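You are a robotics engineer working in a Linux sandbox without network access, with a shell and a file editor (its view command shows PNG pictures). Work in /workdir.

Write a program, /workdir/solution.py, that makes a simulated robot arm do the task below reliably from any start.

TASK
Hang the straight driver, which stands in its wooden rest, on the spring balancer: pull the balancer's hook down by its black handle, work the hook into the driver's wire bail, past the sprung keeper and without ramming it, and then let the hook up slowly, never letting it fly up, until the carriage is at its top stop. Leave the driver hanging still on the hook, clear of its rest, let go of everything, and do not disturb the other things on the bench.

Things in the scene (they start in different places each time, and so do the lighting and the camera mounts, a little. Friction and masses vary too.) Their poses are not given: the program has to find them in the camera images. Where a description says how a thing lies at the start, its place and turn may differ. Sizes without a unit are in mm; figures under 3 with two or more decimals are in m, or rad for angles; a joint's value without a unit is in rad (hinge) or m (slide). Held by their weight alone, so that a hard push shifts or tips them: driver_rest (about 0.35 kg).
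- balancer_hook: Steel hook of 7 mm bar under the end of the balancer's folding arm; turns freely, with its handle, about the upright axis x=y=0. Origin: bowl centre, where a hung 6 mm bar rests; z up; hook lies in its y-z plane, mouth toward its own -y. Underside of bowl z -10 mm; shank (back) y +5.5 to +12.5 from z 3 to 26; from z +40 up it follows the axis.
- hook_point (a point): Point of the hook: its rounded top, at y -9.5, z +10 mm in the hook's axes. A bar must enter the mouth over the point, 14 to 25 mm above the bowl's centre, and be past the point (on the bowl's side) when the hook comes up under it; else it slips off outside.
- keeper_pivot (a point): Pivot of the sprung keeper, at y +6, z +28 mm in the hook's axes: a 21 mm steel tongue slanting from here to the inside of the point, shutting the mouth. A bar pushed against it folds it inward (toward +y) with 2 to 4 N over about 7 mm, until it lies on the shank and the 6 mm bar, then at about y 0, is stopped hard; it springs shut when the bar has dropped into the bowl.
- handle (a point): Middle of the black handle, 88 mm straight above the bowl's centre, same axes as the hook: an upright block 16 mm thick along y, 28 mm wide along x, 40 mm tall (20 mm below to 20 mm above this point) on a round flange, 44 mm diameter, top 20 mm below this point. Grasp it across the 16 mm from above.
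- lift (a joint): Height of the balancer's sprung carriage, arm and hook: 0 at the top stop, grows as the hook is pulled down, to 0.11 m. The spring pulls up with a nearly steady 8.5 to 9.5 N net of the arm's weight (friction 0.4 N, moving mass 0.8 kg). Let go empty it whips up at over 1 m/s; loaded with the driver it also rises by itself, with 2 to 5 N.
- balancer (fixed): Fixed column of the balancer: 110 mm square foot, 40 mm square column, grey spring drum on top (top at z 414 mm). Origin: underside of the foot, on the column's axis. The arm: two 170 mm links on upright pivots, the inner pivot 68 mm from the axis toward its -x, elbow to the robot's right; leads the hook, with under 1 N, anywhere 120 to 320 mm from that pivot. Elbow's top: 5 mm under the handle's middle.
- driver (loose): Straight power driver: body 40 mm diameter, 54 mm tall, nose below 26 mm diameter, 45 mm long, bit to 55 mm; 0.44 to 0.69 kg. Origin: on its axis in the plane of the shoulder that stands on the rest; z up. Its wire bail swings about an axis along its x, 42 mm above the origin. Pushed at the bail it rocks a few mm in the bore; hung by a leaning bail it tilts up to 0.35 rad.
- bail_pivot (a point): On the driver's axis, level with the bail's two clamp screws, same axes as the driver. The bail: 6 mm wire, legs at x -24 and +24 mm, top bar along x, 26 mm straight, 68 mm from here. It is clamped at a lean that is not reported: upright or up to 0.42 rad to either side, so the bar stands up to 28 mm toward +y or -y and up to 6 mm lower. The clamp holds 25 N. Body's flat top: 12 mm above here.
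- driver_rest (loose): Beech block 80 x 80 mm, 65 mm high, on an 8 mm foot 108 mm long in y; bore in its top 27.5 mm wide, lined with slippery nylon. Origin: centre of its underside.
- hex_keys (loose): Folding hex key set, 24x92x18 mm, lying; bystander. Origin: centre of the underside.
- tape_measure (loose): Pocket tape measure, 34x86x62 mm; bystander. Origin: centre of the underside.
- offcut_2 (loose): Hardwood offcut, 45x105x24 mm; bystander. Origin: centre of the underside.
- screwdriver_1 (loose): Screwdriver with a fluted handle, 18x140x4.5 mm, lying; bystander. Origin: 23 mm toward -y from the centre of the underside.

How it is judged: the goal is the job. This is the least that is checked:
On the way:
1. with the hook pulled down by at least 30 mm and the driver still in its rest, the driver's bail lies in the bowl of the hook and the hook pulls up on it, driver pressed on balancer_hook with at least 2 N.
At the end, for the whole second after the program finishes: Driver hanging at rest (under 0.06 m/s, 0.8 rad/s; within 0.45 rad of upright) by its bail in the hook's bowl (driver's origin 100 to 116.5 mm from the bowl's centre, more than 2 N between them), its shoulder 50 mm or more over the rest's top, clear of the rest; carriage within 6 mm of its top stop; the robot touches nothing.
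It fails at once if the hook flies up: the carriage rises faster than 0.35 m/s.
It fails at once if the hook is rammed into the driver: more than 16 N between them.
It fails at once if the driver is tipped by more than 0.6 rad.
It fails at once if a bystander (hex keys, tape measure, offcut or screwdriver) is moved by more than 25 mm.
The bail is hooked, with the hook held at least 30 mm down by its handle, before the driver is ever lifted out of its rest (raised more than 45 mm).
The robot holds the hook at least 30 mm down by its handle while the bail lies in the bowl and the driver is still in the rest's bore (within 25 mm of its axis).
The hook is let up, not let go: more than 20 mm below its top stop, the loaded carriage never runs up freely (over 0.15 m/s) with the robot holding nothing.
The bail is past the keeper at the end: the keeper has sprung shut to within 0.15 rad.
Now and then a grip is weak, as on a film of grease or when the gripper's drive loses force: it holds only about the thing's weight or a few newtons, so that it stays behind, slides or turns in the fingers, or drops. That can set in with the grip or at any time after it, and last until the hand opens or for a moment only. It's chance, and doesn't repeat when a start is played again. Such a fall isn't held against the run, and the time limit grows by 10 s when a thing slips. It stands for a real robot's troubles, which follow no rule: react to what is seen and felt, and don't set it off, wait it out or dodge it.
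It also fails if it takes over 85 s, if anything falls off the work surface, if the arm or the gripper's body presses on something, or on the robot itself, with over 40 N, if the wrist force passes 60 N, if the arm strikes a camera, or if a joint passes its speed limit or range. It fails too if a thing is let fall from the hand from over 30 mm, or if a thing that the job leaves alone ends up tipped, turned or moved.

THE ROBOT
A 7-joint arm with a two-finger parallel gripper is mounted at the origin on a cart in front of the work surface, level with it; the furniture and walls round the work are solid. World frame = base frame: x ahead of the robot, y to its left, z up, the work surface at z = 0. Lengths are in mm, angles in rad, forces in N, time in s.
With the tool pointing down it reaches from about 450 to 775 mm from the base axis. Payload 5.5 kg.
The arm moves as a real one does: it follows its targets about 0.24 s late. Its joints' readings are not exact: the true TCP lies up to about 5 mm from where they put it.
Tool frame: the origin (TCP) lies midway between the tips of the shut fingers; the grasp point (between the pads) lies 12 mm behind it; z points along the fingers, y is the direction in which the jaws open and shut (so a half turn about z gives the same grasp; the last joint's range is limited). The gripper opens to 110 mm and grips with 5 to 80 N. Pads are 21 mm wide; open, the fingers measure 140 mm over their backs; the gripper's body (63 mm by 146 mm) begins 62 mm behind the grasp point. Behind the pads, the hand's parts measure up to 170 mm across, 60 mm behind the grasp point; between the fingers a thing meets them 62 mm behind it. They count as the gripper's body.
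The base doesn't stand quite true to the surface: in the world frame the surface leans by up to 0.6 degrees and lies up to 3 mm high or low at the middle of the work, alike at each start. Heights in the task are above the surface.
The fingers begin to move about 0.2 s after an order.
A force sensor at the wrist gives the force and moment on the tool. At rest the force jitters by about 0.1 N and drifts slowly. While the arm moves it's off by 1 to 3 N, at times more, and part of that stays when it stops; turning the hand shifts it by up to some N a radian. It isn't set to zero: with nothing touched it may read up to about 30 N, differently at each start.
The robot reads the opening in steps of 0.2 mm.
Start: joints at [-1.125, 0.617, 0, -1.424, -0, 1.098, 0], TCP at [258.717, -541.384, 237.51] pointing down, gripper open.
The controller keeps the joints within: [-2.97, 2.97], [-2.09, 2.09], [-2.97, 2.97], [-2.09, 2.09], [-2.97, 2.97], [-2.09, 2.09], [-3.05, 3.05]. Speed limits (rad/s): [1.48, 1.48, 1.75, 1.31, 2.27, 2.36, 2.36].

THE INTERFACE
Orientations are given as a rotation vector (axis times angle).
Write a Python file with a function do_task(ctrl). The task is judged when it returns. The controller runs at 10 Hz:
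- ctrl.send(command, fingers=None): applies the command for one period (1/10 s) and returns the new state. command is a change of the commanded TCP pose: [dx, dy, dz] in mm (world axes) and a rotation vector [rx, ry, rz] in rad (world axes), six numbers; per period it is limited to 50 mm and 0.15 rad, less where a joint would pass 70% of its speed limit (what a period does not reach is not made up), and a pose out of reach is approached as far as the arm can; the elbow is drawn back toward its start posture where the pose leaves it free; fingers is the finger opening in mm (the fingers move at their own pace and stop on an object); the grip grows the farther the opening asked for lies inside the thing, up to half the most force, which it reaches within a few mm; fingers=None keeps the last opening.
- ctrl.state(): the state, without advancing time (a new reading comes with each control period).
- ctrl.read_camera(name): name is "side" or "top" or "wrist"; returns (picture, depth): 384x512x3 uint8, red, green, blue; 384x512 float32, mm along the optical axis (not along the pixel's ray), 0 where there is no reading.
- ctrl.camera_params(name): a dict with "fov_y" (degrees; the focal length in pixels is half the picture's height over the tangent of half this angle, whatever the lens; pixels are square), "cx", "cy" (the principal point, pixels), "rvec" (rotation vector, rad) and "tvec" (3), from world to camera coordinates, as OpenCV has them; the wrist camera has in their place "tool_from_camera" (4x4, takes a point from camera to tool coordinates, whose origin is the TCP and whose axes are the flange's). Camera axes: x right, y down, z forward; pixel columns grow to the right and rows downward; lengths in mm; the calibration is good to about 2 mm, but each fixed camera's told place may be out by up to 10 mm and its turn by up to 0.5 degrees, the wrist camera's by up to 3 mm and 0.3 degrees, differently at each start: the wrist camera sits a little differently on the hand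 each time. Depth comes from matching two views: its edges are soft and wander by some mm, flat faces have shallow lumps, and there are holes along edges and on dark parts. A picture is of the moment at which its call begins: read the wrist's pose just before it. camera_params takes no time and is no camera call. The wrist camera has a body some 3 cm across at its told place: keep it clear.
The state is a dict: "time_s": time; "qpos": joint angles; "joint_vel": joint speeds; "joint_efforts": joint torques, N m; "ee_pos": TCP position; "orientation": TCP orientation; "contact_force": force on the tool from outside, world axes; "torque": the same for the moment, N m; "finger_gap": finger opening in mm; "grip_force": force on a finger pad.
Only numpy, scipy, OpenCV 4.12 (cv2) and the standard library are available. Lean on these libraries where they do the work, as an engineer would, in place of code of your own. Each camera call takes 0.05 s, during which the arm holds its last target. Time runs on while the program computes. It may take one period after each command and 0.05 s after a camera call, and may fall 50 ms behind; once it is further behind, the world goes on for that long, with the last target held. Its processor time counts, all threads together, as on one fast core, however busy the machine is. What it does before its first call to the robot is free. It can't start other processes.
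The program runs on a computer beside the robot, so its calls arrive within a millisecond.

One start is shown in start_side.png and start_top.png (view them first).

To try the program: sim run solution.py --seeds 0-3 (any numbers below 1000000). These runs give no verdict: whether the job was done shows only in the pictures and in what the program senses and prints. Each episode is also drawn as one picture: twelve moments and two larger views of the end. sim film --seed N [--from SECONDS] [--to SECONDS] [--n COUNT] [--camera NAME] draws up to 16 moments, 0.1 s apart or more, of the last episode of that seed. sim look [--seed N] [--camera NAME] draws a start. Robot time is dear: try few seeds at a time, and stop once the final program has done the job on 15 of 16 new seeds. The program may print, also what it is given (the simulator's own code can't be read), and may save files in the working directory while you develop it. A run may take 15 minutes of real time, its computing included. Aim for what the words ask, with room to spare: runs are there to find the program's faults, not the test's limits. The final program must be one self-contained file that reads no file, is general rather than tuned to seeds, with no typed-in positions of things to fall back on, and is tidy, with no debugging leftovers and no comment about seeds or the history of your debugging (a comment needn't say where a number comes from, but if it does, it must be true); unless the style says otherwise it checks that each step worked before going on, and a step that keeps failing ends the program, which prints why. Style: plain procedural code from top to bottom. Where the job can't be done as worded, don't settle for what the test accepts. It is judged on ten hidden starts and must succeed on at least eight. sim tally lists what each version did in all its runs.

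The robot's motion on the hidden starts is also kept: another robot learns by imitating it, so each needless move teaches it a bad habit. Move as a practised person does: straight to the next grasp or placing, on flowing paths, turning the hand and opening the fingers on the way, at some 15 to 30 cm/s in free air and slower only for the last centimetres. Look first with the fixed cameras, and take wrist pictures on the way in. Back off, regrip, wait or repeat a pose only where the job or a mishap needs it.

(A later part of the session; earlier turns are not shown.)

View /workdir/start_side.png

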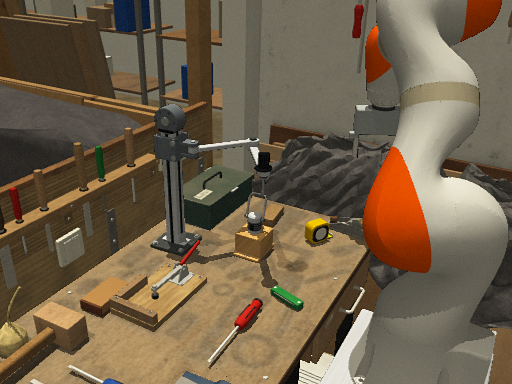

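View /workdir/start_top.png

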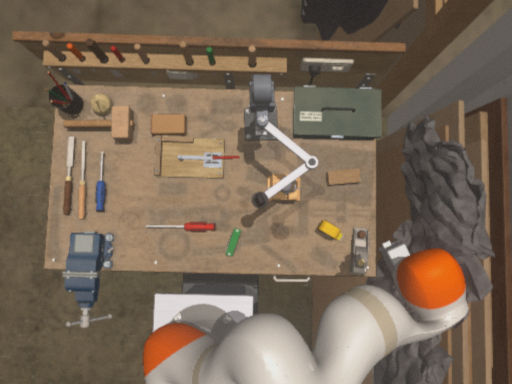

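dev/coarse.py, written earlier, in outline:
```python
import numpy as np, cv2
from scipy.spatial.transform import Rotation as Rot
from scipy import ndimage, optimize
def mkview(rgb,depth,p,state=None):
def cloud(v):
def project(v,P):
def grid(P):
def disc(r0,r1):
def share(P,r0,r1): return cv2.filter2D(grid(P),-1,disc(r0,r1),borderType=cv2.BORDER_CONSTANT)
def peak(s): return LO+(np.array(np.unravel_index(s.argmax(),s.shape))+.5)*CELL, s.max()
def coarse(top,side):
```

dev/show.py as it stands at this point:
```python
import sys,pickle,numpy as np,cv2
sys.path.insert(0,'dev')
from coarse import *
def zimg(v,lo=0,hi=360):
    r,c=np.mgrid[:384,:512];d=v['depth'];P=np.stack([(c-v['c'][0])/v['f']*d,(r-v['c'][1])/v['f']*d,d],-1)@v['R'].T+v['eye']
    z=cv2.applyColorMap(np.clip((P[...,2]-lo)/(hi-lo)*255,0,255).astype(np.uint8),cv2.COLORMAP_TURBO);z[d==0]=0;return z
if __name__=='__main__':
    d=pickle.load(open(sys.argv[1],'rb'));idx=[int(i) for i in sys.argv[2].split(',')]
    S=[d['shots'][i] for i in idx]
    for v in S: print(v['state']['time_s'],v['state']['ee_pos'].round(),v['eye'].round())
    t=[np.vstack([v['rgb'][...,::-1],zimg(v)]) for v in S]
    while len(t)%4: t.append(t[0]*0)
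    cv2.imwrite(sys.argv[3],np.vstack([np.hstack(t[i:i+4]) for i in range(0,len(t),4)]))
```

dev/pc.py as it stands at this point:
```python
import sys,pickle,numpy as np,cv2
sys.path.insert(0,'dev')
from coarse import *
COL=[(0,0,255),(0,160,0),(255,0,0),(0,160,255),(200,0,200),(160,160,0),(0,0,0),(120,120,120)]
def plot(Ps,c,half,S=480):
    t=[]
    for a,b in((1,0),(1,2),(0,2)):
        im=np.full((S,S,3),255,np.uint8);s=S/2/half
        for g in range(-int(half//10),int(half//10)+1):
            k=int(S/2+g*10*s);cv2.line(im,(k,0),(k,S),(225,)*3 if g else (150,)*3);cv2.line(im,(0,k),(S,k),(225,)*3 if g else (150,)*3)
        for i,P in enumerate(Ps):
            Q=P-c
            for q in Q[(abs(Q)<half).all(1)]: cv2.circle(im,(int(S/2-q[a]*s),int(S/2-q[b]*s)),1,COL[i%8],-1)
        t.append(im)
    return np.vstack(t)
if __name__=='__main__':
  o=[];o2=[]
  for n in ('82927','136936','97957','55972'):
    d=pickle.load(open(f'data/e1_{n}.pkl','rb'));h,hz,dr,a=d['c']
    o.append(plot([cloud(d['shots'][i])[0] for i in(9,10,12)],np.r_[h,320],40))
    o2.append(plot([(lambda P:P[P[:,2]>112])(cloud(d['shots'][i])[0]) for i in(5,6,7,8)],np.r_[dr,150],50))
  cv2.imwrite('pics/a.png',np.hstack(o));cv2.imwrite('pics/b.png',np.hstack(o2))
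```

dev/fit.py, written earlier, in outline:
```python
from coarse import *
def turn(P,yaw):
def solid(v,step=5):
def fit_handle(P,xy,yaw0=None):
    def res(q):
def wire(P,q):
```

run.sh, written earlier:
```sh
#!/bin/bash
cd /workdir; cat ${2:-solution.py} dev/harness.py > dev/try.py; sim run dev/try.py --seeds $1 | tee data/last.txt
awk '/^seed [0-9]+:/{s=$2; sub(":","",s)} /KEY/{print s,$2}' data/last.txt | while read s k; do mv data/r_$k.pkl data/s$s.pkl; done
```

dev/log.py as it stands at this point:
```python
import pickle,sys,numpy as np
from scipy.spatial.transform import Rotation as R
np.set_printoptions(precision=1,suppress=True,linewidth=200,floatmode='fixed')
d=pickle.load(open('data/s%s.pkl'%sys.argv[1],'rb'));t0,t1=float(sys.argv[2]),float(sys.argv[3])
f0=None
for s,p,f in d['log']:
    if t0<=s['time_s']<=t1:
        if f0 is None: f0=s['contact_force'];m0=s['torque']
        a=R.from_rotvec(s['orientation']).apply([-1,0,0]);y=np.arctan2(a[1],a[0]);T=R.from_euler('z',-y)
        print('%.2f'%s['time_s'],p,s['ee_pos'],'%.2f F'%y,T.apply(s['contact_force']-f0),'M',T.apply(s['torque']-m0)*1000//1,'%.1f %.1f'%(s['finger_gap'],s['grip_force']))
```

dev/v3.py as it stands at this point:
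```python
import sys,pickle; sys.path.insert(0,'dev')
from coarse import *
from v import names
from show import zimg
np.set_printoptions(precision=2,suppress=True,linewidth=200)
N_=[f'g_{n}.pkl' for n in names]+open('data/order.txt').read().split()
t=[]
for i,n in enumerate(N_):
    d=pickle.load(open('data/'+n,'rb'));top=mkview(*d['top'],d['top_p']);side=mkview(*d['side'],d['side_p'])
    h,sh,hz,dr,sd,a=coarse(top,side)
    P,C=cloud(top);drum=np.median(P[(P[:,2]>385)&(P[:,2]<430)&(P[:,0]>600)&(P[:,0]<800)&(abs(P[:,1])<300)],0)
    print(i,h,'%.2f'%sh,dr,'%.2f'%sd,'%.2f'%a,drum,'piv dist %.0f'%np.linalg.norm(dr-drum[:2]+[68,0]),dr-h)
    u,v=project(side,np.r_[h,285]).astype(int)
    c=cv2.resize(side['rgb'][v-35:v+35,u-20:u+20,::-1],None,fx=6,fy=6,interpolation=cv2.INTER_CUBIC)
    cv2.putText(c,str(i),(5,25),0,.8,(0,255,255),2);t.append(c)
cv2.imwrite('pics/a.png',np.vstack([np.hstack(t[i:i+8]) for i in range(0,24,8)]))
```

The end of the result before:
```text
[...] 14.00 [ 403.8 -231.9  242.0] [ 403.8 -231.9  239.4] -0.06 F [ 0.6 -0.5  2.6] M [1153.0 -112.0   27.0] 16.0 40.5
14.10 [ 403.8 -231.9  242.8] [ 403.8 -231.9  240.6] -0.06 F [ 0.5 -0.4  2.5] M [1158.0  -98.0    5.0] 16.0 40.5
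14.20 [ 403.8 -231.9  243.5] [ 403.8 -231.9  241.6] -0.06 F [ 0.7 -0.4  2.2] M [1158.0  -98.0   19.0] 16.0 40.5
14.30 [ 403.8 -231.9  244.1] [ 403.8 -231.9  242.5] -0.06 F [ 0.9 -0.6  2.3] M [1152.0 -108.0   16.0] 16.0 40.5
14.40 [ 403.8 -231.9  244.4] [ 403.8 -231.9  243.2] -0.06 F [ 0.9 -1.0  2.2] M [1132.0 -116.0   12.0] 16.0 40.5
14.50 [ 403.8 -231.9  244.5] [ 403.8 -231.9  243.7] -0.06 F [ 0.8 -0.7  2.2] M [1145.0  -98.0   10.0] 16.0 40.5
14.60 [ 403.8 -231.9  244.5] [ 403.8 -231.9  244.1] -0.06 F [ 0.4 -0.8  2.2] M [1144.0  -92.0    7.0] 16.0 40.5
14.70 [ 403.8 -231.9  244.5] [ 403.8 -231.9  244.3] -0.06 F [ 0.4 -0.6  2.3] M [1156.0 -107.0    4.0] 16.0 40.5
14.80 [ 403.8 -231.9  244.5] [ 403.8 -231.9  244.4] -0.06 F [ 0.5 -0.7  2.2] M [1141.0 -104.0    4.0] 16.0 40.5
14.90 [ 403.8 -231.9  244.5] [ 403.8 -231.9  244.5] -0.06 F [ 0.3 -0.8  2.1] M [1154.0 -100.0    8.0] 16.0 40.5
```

```bash
cd /workdir; cat > dev/sh.py <<'E'
import sys,pickle; sys.path.insert(0,'dev')
from coarse import *
from show import zimg
def load(s):
    d=pickle.load(open('data/s%s.pkl'%s,'rb'));V=[]
    for n,(im,dep),p,st in d['shots']:
        v=mkview(im,dep,p,st);v['name']=n;v['state']=st;V.append(v)
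    return V
if __name__=='__main__':
    V=load(sys.argv[1]);t=[]
    for v in V[int(sys.argv[2]):]:
        if v['name']=='wrist': a=v['rgb'][...,::-1].copy();b=zimg(v,v['state']['ee_pos'][2]-150,v['state']['ee_pos'][2]+50)
        else:
            u,w=project(v,v['state']['ee_pos']-[0,0,80]).astype(int);a=cv2.resize(v['rgb'][w-48:w+48,u-64:u+64,::-1],None,fx=4,fy=4,interpolation=cv2.INTER_CUBIC);b=cv2.resize(zimg(v)[w-48:w+48,u-64:u+64],None,fx=4,fy=4)
        cv2.putText(a,'%.1f'%v['state']['time_s'],(5,25),0,.8,(0,255,255),2);t.append(np.vstack([a,b]))
    t=t[:8]
    while len(t)%4: t.append(t[0]*0)
    cv2.imwrite('pics/a.png',np.vstack([np.hstack(t[i:i+4]) for i in range(0,len(t),4)]))
E
python3 dev/sh.py 3 4
```

View /workdir/pics/a.png

View /workdir/pics/film_29_3.png

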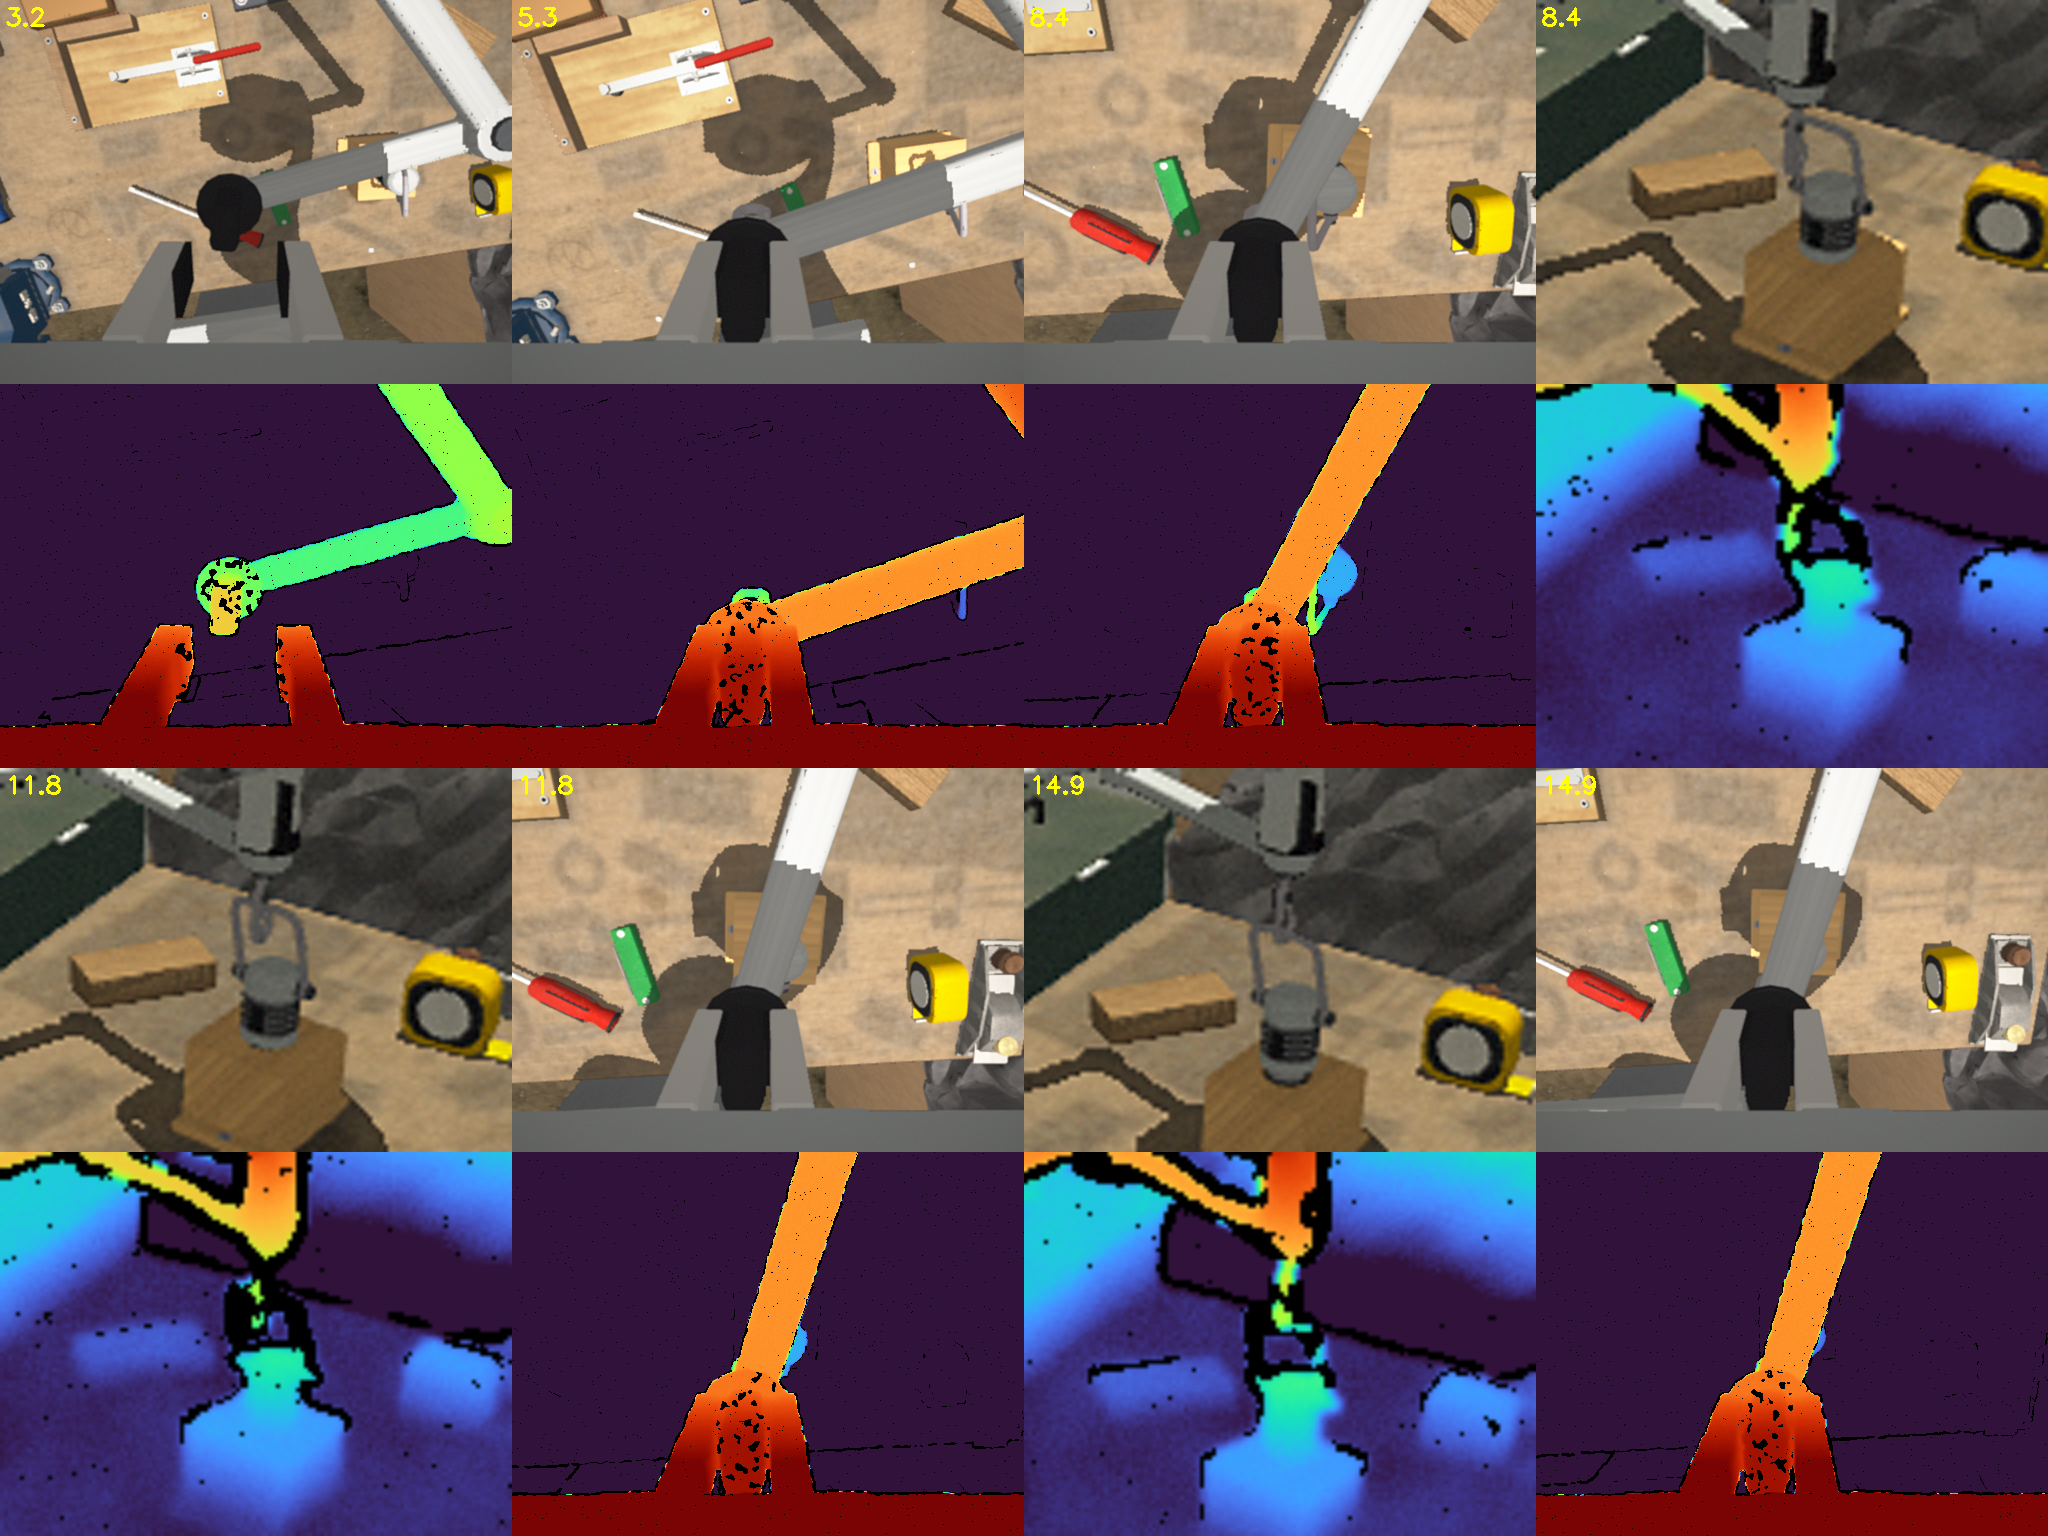

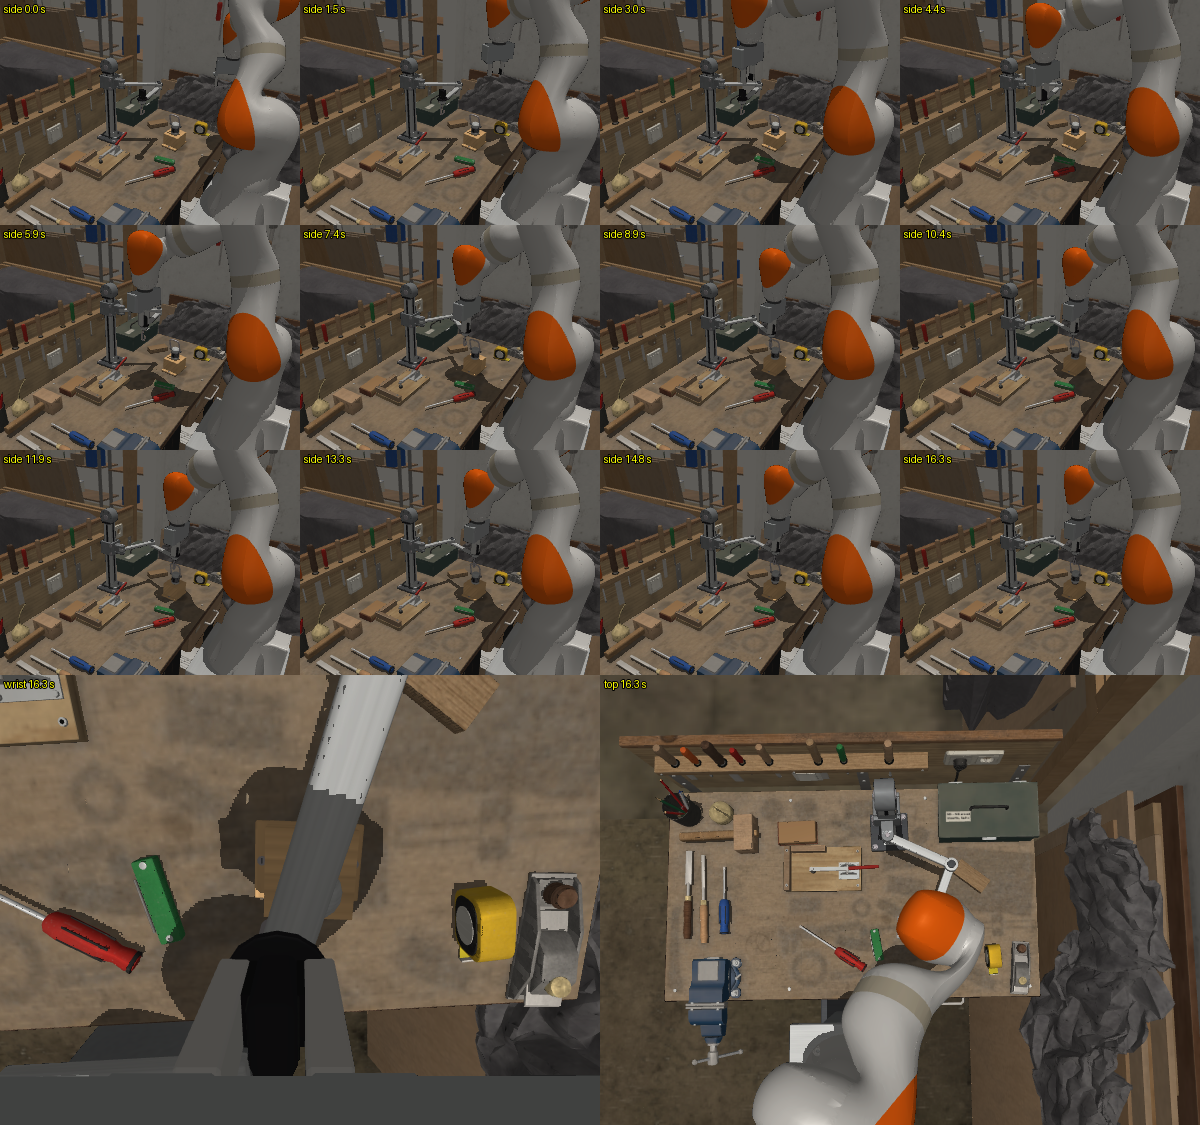

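```bash
cd /workdir; dev/run.sh 19; python3 dev/log.py 19 4.3 30 | cut -c1-150; cat > dev/ih.py <<'E'
import sys; sys.path.insert(0,'dev')
from sh import *
from pc import plot
from fit import turn
o=[]
for s in sys.argv[1:]:
    V=[v for v in load(s) if v['name']=='wrist' and v['state']['finger_gap']<18]
    Ps=[]
    for v in V:
        Rt=Rot.from_rotvec(v['state']['orientation']).as_matrix();Ps.append((cloud(v)[0]-v['state']['ee_pos'])@Rt*[-1,1,-1])
    o.append(plot(Ps[:1],np.array([0,0,0]),45));o.append(plot([P[P[:,2]<-25] for P in Ps[:1]],np.array([0,0,-55]),30))
cv2.imwrite('pics/a.png',np.hstack(o))
E
python3 dev/ih.py 3 19
```

View /workdir/pics/a.png

```text
seed 19: ran (15.95 s, 0.05 s of it while the program computed)
  peaks (forces smoothed over 0.04 s; joint_speed as a share of its limit): {'wrist_N': 10.66, 'joint_speed': 0.26}
  printed:
    [466.5  -38.5  300.54] [ 565.5 -188.5  119. ] 0.390000000000001
    [459.47 -41.72 299.08] -0.09529336261154293
    [459.67 -41.91 299.1 ] -0.06637427676953461
    press [ 0.42 -0.69  9.05]
    namespace(bar=array([ 545.97, -178.59,  165.99]), top=array([ 553.64, -193.76,  112.14]), yaw=np.float64(0.4682756161316235), lean=np.float64(0.2525819752935627))
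    True namespace(bar=array([ 547.16, -177.32,  166.07]), top=array([ 553.02, -193.37,  112.25]), yaw=np.float64(0.35037957230024397), lean=np.float64(0.25403596475620643))
    KEY 351209
seed 19 drawn, picture: /workdir/pics/film_30_19.png
1 run
4.30 [459.7 -41.9 294.9] [459.7 -41.9 300.9] -0.07 F [0.0 0.0 0.0] M [0.0 0.0 0.0] 26.1 0.0
4.40 [459.7 -41.9 293.6] [459.7 -41.9 298.2] -0.07 F [-0.2 -0.1  5.3] M [129.0  87.0 -11.0] 26.1 2.8
4.50 [459.7 -41.9 293.1] [459.9 -41.9 296.4] -0.07 F [0.1 0.4 8.5] M [172.0 127.0 -22.0] 26.1 4.3
4.60 [459.7 -41.9 293.1] [459.9 -41.9 295.0] -0.07 F [-0.2  0.3  8.7] M [186.0 128.0  -9.0] 26.1 4.4
4.70 [459.7 -41.9 293.1] [459.9 -41.9 294.2] -0.07 F [ 0.1 -0.0  8.7] M [175.0 118.0 -20.0] 26.1 4.4
4.80 [459.7 -41.9 293.1] [459.9 -41.9 293.8] -0.07 F [0.0 0.0 8.8] M [174.0 117.0 -19.0] 26.1 4.5
4.90 [459.7 -41.9 293.1] [459.9 -41.9 293.6] -0.07 F [-0.0 -0.0  8.9] M [179.0 114.0  -6.0] 26.1 4.5
5.00 [459.7 -41.9 293.1] [459.9 -41.9 293.5] -0.07 F [ 0.1 -0.2  8.9] M [159.0 116.0 -24.0] 26.1 4.5
5.10 [459.7 -41.9 293.1] [459.9 -41.9 293.4] -0.07 F [ 0.5 -0.1  8.6] M [357.0  54.0 -13.0] 16.0 40.9
5.20 [459.7 -41.9 293.1] [459.9 -41.9 293.4] -0.07 F [ 0.6 -0.3  9.0] M [358.0  78.0  -9.0] 16.0 40.9
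5.30 [459.7 -41.9 293.1] [459.9 -41.9 293.4] -0.07 F [ 0.3 -0.4  8.9] M [365.0  62.0 -17.0] 16.0 40.9
5.45 [460.1 -42.6 292.6] [459.9 -41.9 293.4] -0.07 F [0.1 0.0 9.2] M [425.0 130.0 -17.0] 16.0 40.9
5.55 [461.4 -44.5 291.3] [460.1 -42.2 293.1] -0.06 F [-0.3  0.3  8.8] M [438.0 144.0 -24.0] 16.0 40.9
5.65 [463.4 -47.5 289.2] [460.7 -43.1 292.5] -0.06 F [-0.6  0.1  9.0] M [473.0 153.0 -29.0] 16.0 40.9
5.75 [466.0 -51.5 286.4] [461.9 -44.9 291.3] -0.05 F [-0.2 -0.1  8.9] M [501.0 165.0 -26.0] 16.0 40.9
5.85 [469.2 -56.4 283.0] [463.7 -47.6 289.3] -0.04 F [-1.0  0.5  9.8] M [549.0 171.0 -48.0] 16.0 40.9
5.95 [473.0 -62.0 279.0] [466.2 -51.3 286.8] -0.02 F [-0.9  0.2  9.5] M [608.0 169.0 -32.0] 16.0 40.8
6.05 [477.1 -68.2 274.6] [469.2 -55.7 283.6] 0.00 F [-0.7  0.2  8.9] M [674.0 180.0 -27.0] 16.0 40.8
6.15 [481.5 -74.9 269.9] [472.7 -61.0 279.9] 0.03 F [-0.6  0.3  8.9] M [752.0 167.0 -37.0] 16.0 40.8
6.25 [486.2 -82.0 264.9] [476.6 -66.9 275.8] 0.06 F [-0.4  0.4  9.2] M [843.0 175.0 -20.0] 16.0 40.8
6.35 [491.1 -89.4 259.8] [480.9 -73.3 271.3] 0.09 F [-0.5  0.3  9.9] M [938.0 148.0 -28.0] 16.0 40.8
6.45 [496.1 -96.9 254.5] [485.4 -80.1 266.6] 0.12 F [-0.2  0.5  9.2] M [1029.0  130.0  -26.0] 16.0 40.7
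6.55 [ 501.0 -104.3  249.3] [490.2 -87.2 261.6] 0.16 F [-1.0  1.1  9.9] M [1109.0  110.0  -18.0] 16.0 40.7
6.65 [ 505.9 -111.7  244.1] [495.0 -94.5 256.5] 0.19 F [0.2 0.5 9.2] M [1195.0   64.0  -23.0] 16.0 40.7
6.75 [ 510.6 -118.8  239.2] [ 499.8 -101.8  251.3] 0.23 F [-0.2  0.6  9.3] M [1280.0   43.0  -23.0] 16.0 40.7
6.85 [ 515.0 -125.5  234.4] [ 504.6 -109.1  246.2] 0.26 F [-0.4  0.9  9.2] M [1359.0    5.0  -40.0] 16.0 40.7
6.95 [ 519.1 -131.8  230.1] [ 509.3 -116.1  241.3] 0.30 F [0.3 0.9 8.9] M [1410.0    9.0  -10.0] 16.0 40.8
7.05 [ 522.9 -137.4  226.1] [ 513.7 -122.8  236.6] 0.33 F [0.5 0.7 8.9] M [1487.0  -60.0   29.0] 16.0 40.9
7.15 [ 526.1 -142.2  222.7] [ 517.8 -129.1  232.2] 0.36 F [0.1 1.1 9.9] M [1518.0 -109.0   25.0] 16.0 41.0
7.25 [ 528.7 -146.2  219.9] [ 521.5 -134.8  228.2] 0.39 F [-0.3  0.2  8.7] M [1570.0 -145.0   30.0] 16.0 41.1
7.35 [ 530.7 -149.3  217.8] [ 524.7 -139.8  224.7] 0.41 F [-0.6  0.5  9.5] M [1566.0 -140.0   22.0] 16.0 41.1
7.45 [ 532.0 -151.2  216.4] [ 527.4 -143.9  221.8] 0.43 F [-0.3  0.1  9.3] M [1572.0 -180.0   17.0] 16.0 41.2
7.55 [ 532.4 -151.8  216.0] [ 529.5 -147.1  219.5] 0.45 F [-0.1 -0.2  9.3] M [1569.0 -183.0   21.0] 16.0 41.3
7.65 [ 532.4 -151.8  216.0] [ 530.9 -149.2  218.0] 0.46 F [-0.0 -0.6  9.4] M [1546.0 -205.0   27.0] 16.0 41.4
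7.75 [ 532.4 -151.8  216.0] [ 531.7 -150.4  217.1] 0.46 F [-0.3 -0.4  8.9] M [1562.0 -209.0   16.0] 16.0 41.4
7.85 [ 532.4 -151.8  216.0] [ 532.1 -151.1  216.7] 0.47 F [-0.3 -0.3  9.1] M [1559.0 -215.0   15.0] 16.0 41.5
7.95 [ 532.4 -151.8  216.0] [ 532.3 -151.4  216.5] 0.47 F [-0.6 -0.3  9.4] M [1565.0 -229.0   20.0] 16.0 41.5
8.05 [ 532.4 -151.8  216.0] [ 532.4 -151.6  216.4] 0.47 F [-0.4 -0.1  9.1] M [1555.0 -209.0   28.0] 16.0 41.5
8.25 [ 532.4 -151.8  216.0] [ 532.5 -151.7  216.3] 0.47 F [-0.6 -0.0  9.3] M [1559.0 -209.0   13.0] 16.0 41.5
8.35 [ 532.4 -151.8  216.0] [ 532.5 -151.7  216.3] 0.47 F [-0.5  0.0  9.3] M [1560.0 -221.0   32.0] 16.0 41.5
8.45 [ 532.7 -152.4  216.0] [ 532.5 -151.8  216.3] 0.47 F [-0.5  0.0  9.3] M [1578.0 -209.0   23.0] 16.0 41.5
8.55 [ 533.5 -154.0  216.0] [ 532.6 -152.0  216.3] 0.47 F [-0.2  0.1  9.3] M [1584.0 -209.0   29.0] 16.0 41.6
8.65 [ 534.7 -156.3  216.0] [ 533.0 -152.8  216.3] 0.47 F [-0.3  0.8  9.3] M [1625.0 -200.0   29.0] 16.0 41.6
8.75 [ 536.0 -159.0  216.0] [ 533.7 -154.2  216.3] 0.47 F [-0.6  0.3  8.9] M [1642.0 -192.0   27.0] 16.0 41.6
8.85 [ 537.5 -161.8  216.0] [ 534.7 -156.1  216.2] 0.47 F [-0.1  0.9  8.7] M [1656.0 -185.0   50.0] 16.0 41.6
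8.95 [ 538.8 -164.4  216.0] [ 535.9 -158.4  216.2] 0.47 F [-0.2  0.8  8.7] M [1664.0 -181.0   40.0] 16.0 41.6
9.05 [ 539.9 -166.5  216.0] [ 537.1 -160.9  216.2] 0.47 F [-0.5  0.6  8.7] M [1671.0 -196.0   34.0] 16.0 41.7
9.15 [ 540.6 -167.9  216.0] [ 538.3 -163.2  216.2] 0.47 F [-0.7  0.1  8.6] M [1655.0 -182.0   26.0] 16.0 41.8
9.25 [ 541.0 -168.8  216.0] [ 539.3 -165.2  216.2] 0.47 F [-0.8  0.3  8.6] M [1659.0 -180.0   32.0] 16.0 41.8
9.35 [ 541.5 -169.7  216.0] [ 540.1 -166.8  216.2] 0.47 F [-0.7  0.4  8.6] M [1640.0 -169.0   35.0] 16.0 41.9
9.45 [ 542.0 -170.7  216.0] [ 540.7 -168.1  216.2] 0.47 F [-0.1  0.1  8.6] M [1658.0 -180.0   36.0] 16.0 41.9
9.55 [ 542.5 -171.6  216.0] [ 541.3 -169.2  216.2] 0.47 F [-0.2  0.3  8.5] M [1647.0 -171.0   21.0] 16.0 41.9
9.65 [ 542.9 -172.6  216.0] [ 541.8 -170.2  216.2] 0.47 F [0.1 0.5 8.7] M [1652.0 -186.0   32.0] 16.0 41.9
9.75 [ 543.4 -173.6  216.0] [ 542.3 -171.2  216.2] 0.47 F [-0.5  0.3  8.7] M [1646.0 -171.0   36.0] 16.0 41.9
9.85 [ 543.9 -174.5  216.0] [ 542.8 -172.2  216.2] 0.47 F [-0.1  0.4  9.1] M [1658.0 -166.0   36.0] 16.0 42.0
9.95 [ 544.4 -175.4  216.0] [ 543.3 -173.1  216.2] 0.47 F [-0.1 -0.2  8.6] M [1652.0 -179.0   22.0] 16.0 42.0
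10.05 [ 544.8 -176.3  216.0] [ 543.7 -174.1  216.2] 0.47 F [0.0 0.4 8.3] M [1785.0 -172.0   35.0] 16.0 41.9
10.15 [ 545.2 -177.1  216.0] [ 544.2 -174.9  216.2] 0.47 F [-0.1  0.9  8.3] M [1801.0 -165.0   38.0] 16.0 41.9
10.25 [ 545.6 -177.9  216.0] [ 544.6 -175.8  216.2] 0.47 F [-0.7  0.8  8.3] M [1784.0 -175.0   22.0] 16.0 41.9
10.35 [ 546.0 -178.6  216.0] [ 545.1 -176.6  216.2] 0.47 F [-0.6  0.6  8.4] M [1808.0 -178.0   17.0] 16.0 41.9
10.45 [ 546.3 -179.3  216.0] [ 545.5 -177.4  216.2] 0.47 F [-0.4  0.9  8.4] M [1795.0 -183.0   10.0] 16.0 41.9
10.55 [ 546.6 -179.8  216.0] [ 545.8 -178.1  216.2] 0.47 F [-0.3  0.8  8.1] M [1805.0 -185.0   32.0] 16.0 41.9
10.65 [ 546.9 -180.3  216.0] [ 546.2 -178.8  216.2] 0.47 F [-0.1  1.1  8.2] M [1816.0 -173.0   18.0] 16.0 41.9
10.75 [ 547.1 -180.7  216.0] [ 546.5 -179.4  216.2] 0.47 F [0.1 1.0 8.0] M [1801.0 -235.0   25.0] 16.0 42.0
10.85 [ 547.2 -181.0  216.0] [ 546.7 -179.9  216.2] 0.47 F [0.1 1.6 7.8] M [1859.0 -233.0   40.0] 16.0 41.9
10.95 [ 547.3 -181.2  216.0] [ 546.9 -180.3  216.2] 0.47 F [-0.0  1.8  7.8] M [1927.0 -245.0   42.0] 16.0 41.8
11.05 [ 547.3 -181.3  216.0] [ 547.1 -180.6  216.2] 0.47 F [0.0 1.8 8.1] M [1975.0 -238.0   32.0] 16.0 41.8
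11.15 [ 547.3 -181.3  216.0] [ 547.2 -180.8  216.2] 0.47 F [0.0 1.7 7.9] M [1953.0 -251.0   17.0] 16.0 41.8
11.25 [ 547.3 -181.3  216.0] [ 547.2 -180.9  216.2] 0.47 F [-0.1  1.9  8.0] M [1949.0 -249.0   39.0] 16.0 41.8
11.35 [ 547.3 -181.3  216.0] [ 547.3 -181.0  216.2] 0.47 F [0.0 1.9 8.1] M [1983.0 -269.0   31.0] 16.0 41.8
11.45 [ 547.3 -181.3  216.0] [ 547.3 -181.0  216.2] 0.47 F [0.1 1.8 8.0] M [1978.0 -270.0   27.0] 16.0 41.8
11.65 [ 547.3 -181.3  216.1] [ 547.3 -181.0  216.2] 0.47 F [0.1 1.8 8.1] M [1962.0 -267.0   34.0] 16.0 41.8
11.75 [ 547.3 -181.3  216.4] [ 547.3 -181.0  216.2] 0.47 F [0.1 1.7 7.7] M [1967.0 -246.0   47.0] 16.0 41.8
11.85 [ 547.3 -181.3  216.9] [ 547.3 -181.0  216.4] 0.47 F [0.3 1.2 7.1] M [1865.0 -262.0   27.0] 16.0 41.7
11.95 [ 547.3 -181.3  217.6] [ 547.3 -181.0  216.7] 0.47 F [-0.1  1.1  7.2] M [1857.0 -250.0   37.0] 16.0 41.7
12.05 [ 547.3 -181.3  218.5] [ 547.3 -181.1  217.2] 0.47 F [0.4 1.4 7.2] M [1859.0 -265.0   30.0] 16.0 41.8
12.15 [ 547.3 -181.3  219.5] [ 547.3 -181.1  217.8] 0.47 F [0.4 1.4 7.3] M [1855.0 -280.0   30.0] 16.0 41.8
12.25 [ 547.3 -181.3  220.6] [ 547.3 -181.1  218.6] 0.47 F [0.4 0.7 7.3] M [1857.0 -255.0   21.0] 16.0 41.8
12.35 [ 547.3 -181.3  221.9] [ 547.3 -181.1  219.5] 0.47 F [0.6 1.2 7.4] M [1849.0 -268.0   25.0] 16.0 41.9
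12.45 [ 547.3 -181.3  223.2] [ 547.3 -181.1  220.6] 0.47 F [0.6 0.9 7.4] M [1828.0 -270.0   43.0] 16.0 41.9
12.55 [ 547.3 -181.3  224.6] [ 547.3 -181.1  221.8] 0.47 F [0.5 0.8 7.3] M [1814.0 -290.0   21.0] 16.0 41.9
12.65 [ 547.3 -181.3  226.0] [ 547.3 -181.1  223.1] 0.47 F [0.4 0.7 7.1] M [1790.0 -262.0   28.0] 16.0 42.0
12.75 [ 547.3 -181.3  227.5] [ 547.3 -181.1  224.4] 0.47 F [0.1 0.6 7.6] M [1773.0 -296.0   27.0] 16.0 42.0
12.85 [ 547.3 -181.3  229.0] [ 547.3 -181.1  225.8] 0.47 F [0.2 0.2 6.7] M [1649.0 -258.0   24.0] 16.0 42.0
12.95 [ 547.3 -181.3  230.5] [ 547.3 -181.1  227.3] 0.47 F [0.4 0.1 7.4] M [1643.0 -246.0   34.0] 16.0 42.0
13.05 [ 547.3 -181.3  232.0] [ 547.4 -181.1  228.8] 0.47 F [0.1 0.5 8.0] M [1681.0 -239.0   21.0] 16.0 42.2
13.15 [ 547.3 -181.3  233.4] [ 547.4 -181.1  230.3] 0.47 F [0.3 0.3 8.6] M [1686.0 -244.0   36.0] 16.0 42.3
13.25 [ 547.3 -181.3  234.8] [ 547.4 -181.2  231.8] 0.47 F [ 0.3 -0.2  8.8] M [1622.0 -225.0   22.0] 16.0 42.3
13.35 [ 547.3 -181.3  236.1] [ 547.4 -181.2  233.2] 0.47 F [ 0.4 -0.3  7.1] M [1587.0 -262.0   16.0] 16.0 42.2
13.45 [ 547.3 -181.3  237.3] [ 547.3 -181.2  234.5] 0.47 F [ 0.4 -1.5  3.3] M [1363.0 -253.0   10.0] 16.0 41.7
13.55 [ 547.3 -181.3  238.5] [ 547.3 -181.2  235.7] 0.47 F [ 0.0 -1.3  3.3] M [1355.0 -270.0    7.0] 16.0 41.6
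13.65 [ 547.3 -181.3  239.5] [ 547.3 -181.2  237.0] 0.47 F [ 0.0 -1.4  3.3] M [1339.0 -264.0   14.0] 16.0 41.6
13.75 [ 547.3 -181.3  240.3] [ 547.3 -181.2  238.1] 0.47 F [-0.3 -1.1  3.3] M [1339.0 -262.0   13.0] 16.0 41.6
13.85 [ 547.3 -181.3  241.0] [ 547.3 -181.2  239.1] 0.47 F [ 0.3 -1.4  3.5] M [1321.0 -266.0    8.0] 16.0 41.6
13.95 [ 547.3 -181.3  241.5] [ 547.3 -181.2  240.0] 0.47 F [ 0.1 -1.0  3.5] M [1313.0 -259.0   -1.0] 16.0 41.6
14.05 [ 547.3 -181.3  241.9] [ 547.3 -181.2  240.7] 0.47 F [-0.1 -1.3  3.4] M [1314.0 -258.0    4.0] 16.0 41.6
14.15 [ 547.3 -181.3  242.0] [ 547.3 -181.2  241.3] 0.47 F [ 0.2 -1.4  3.6] M [1310.0 -262.0   -1.0] 16.0 41.6
14.25 [ 547.3 -181.3  242.0] [ 547.3 -181.2  241.6] 0.47 F [ 0.1 -1.4  3.7] M [1331.0 -278.0   13.0] 16.0 41.6
14.35 [ 547.3 -181.3  242.0] [ 547.3 -181.2  241.9] 0.47 F [ 0.2 -1.4  3.7] M [1319.0 -268.0   18.0] 16.0 41.6
14.45 [ 547.3 -181.3  242.0] [ 547.3 -181.2  242.0] 0.47 F [ 0.2 -1.4  3.8] M [1305.0 -266.0   -4.0] 16.0 41.6
14.55 [ 547.3 -181.3  242.0] [ 547.3 -181.2  242.0] 0.47 F [ 0.1 -1.4  3.5] M [1328.0 -269.0   -3.0] 16.0 41.6
```

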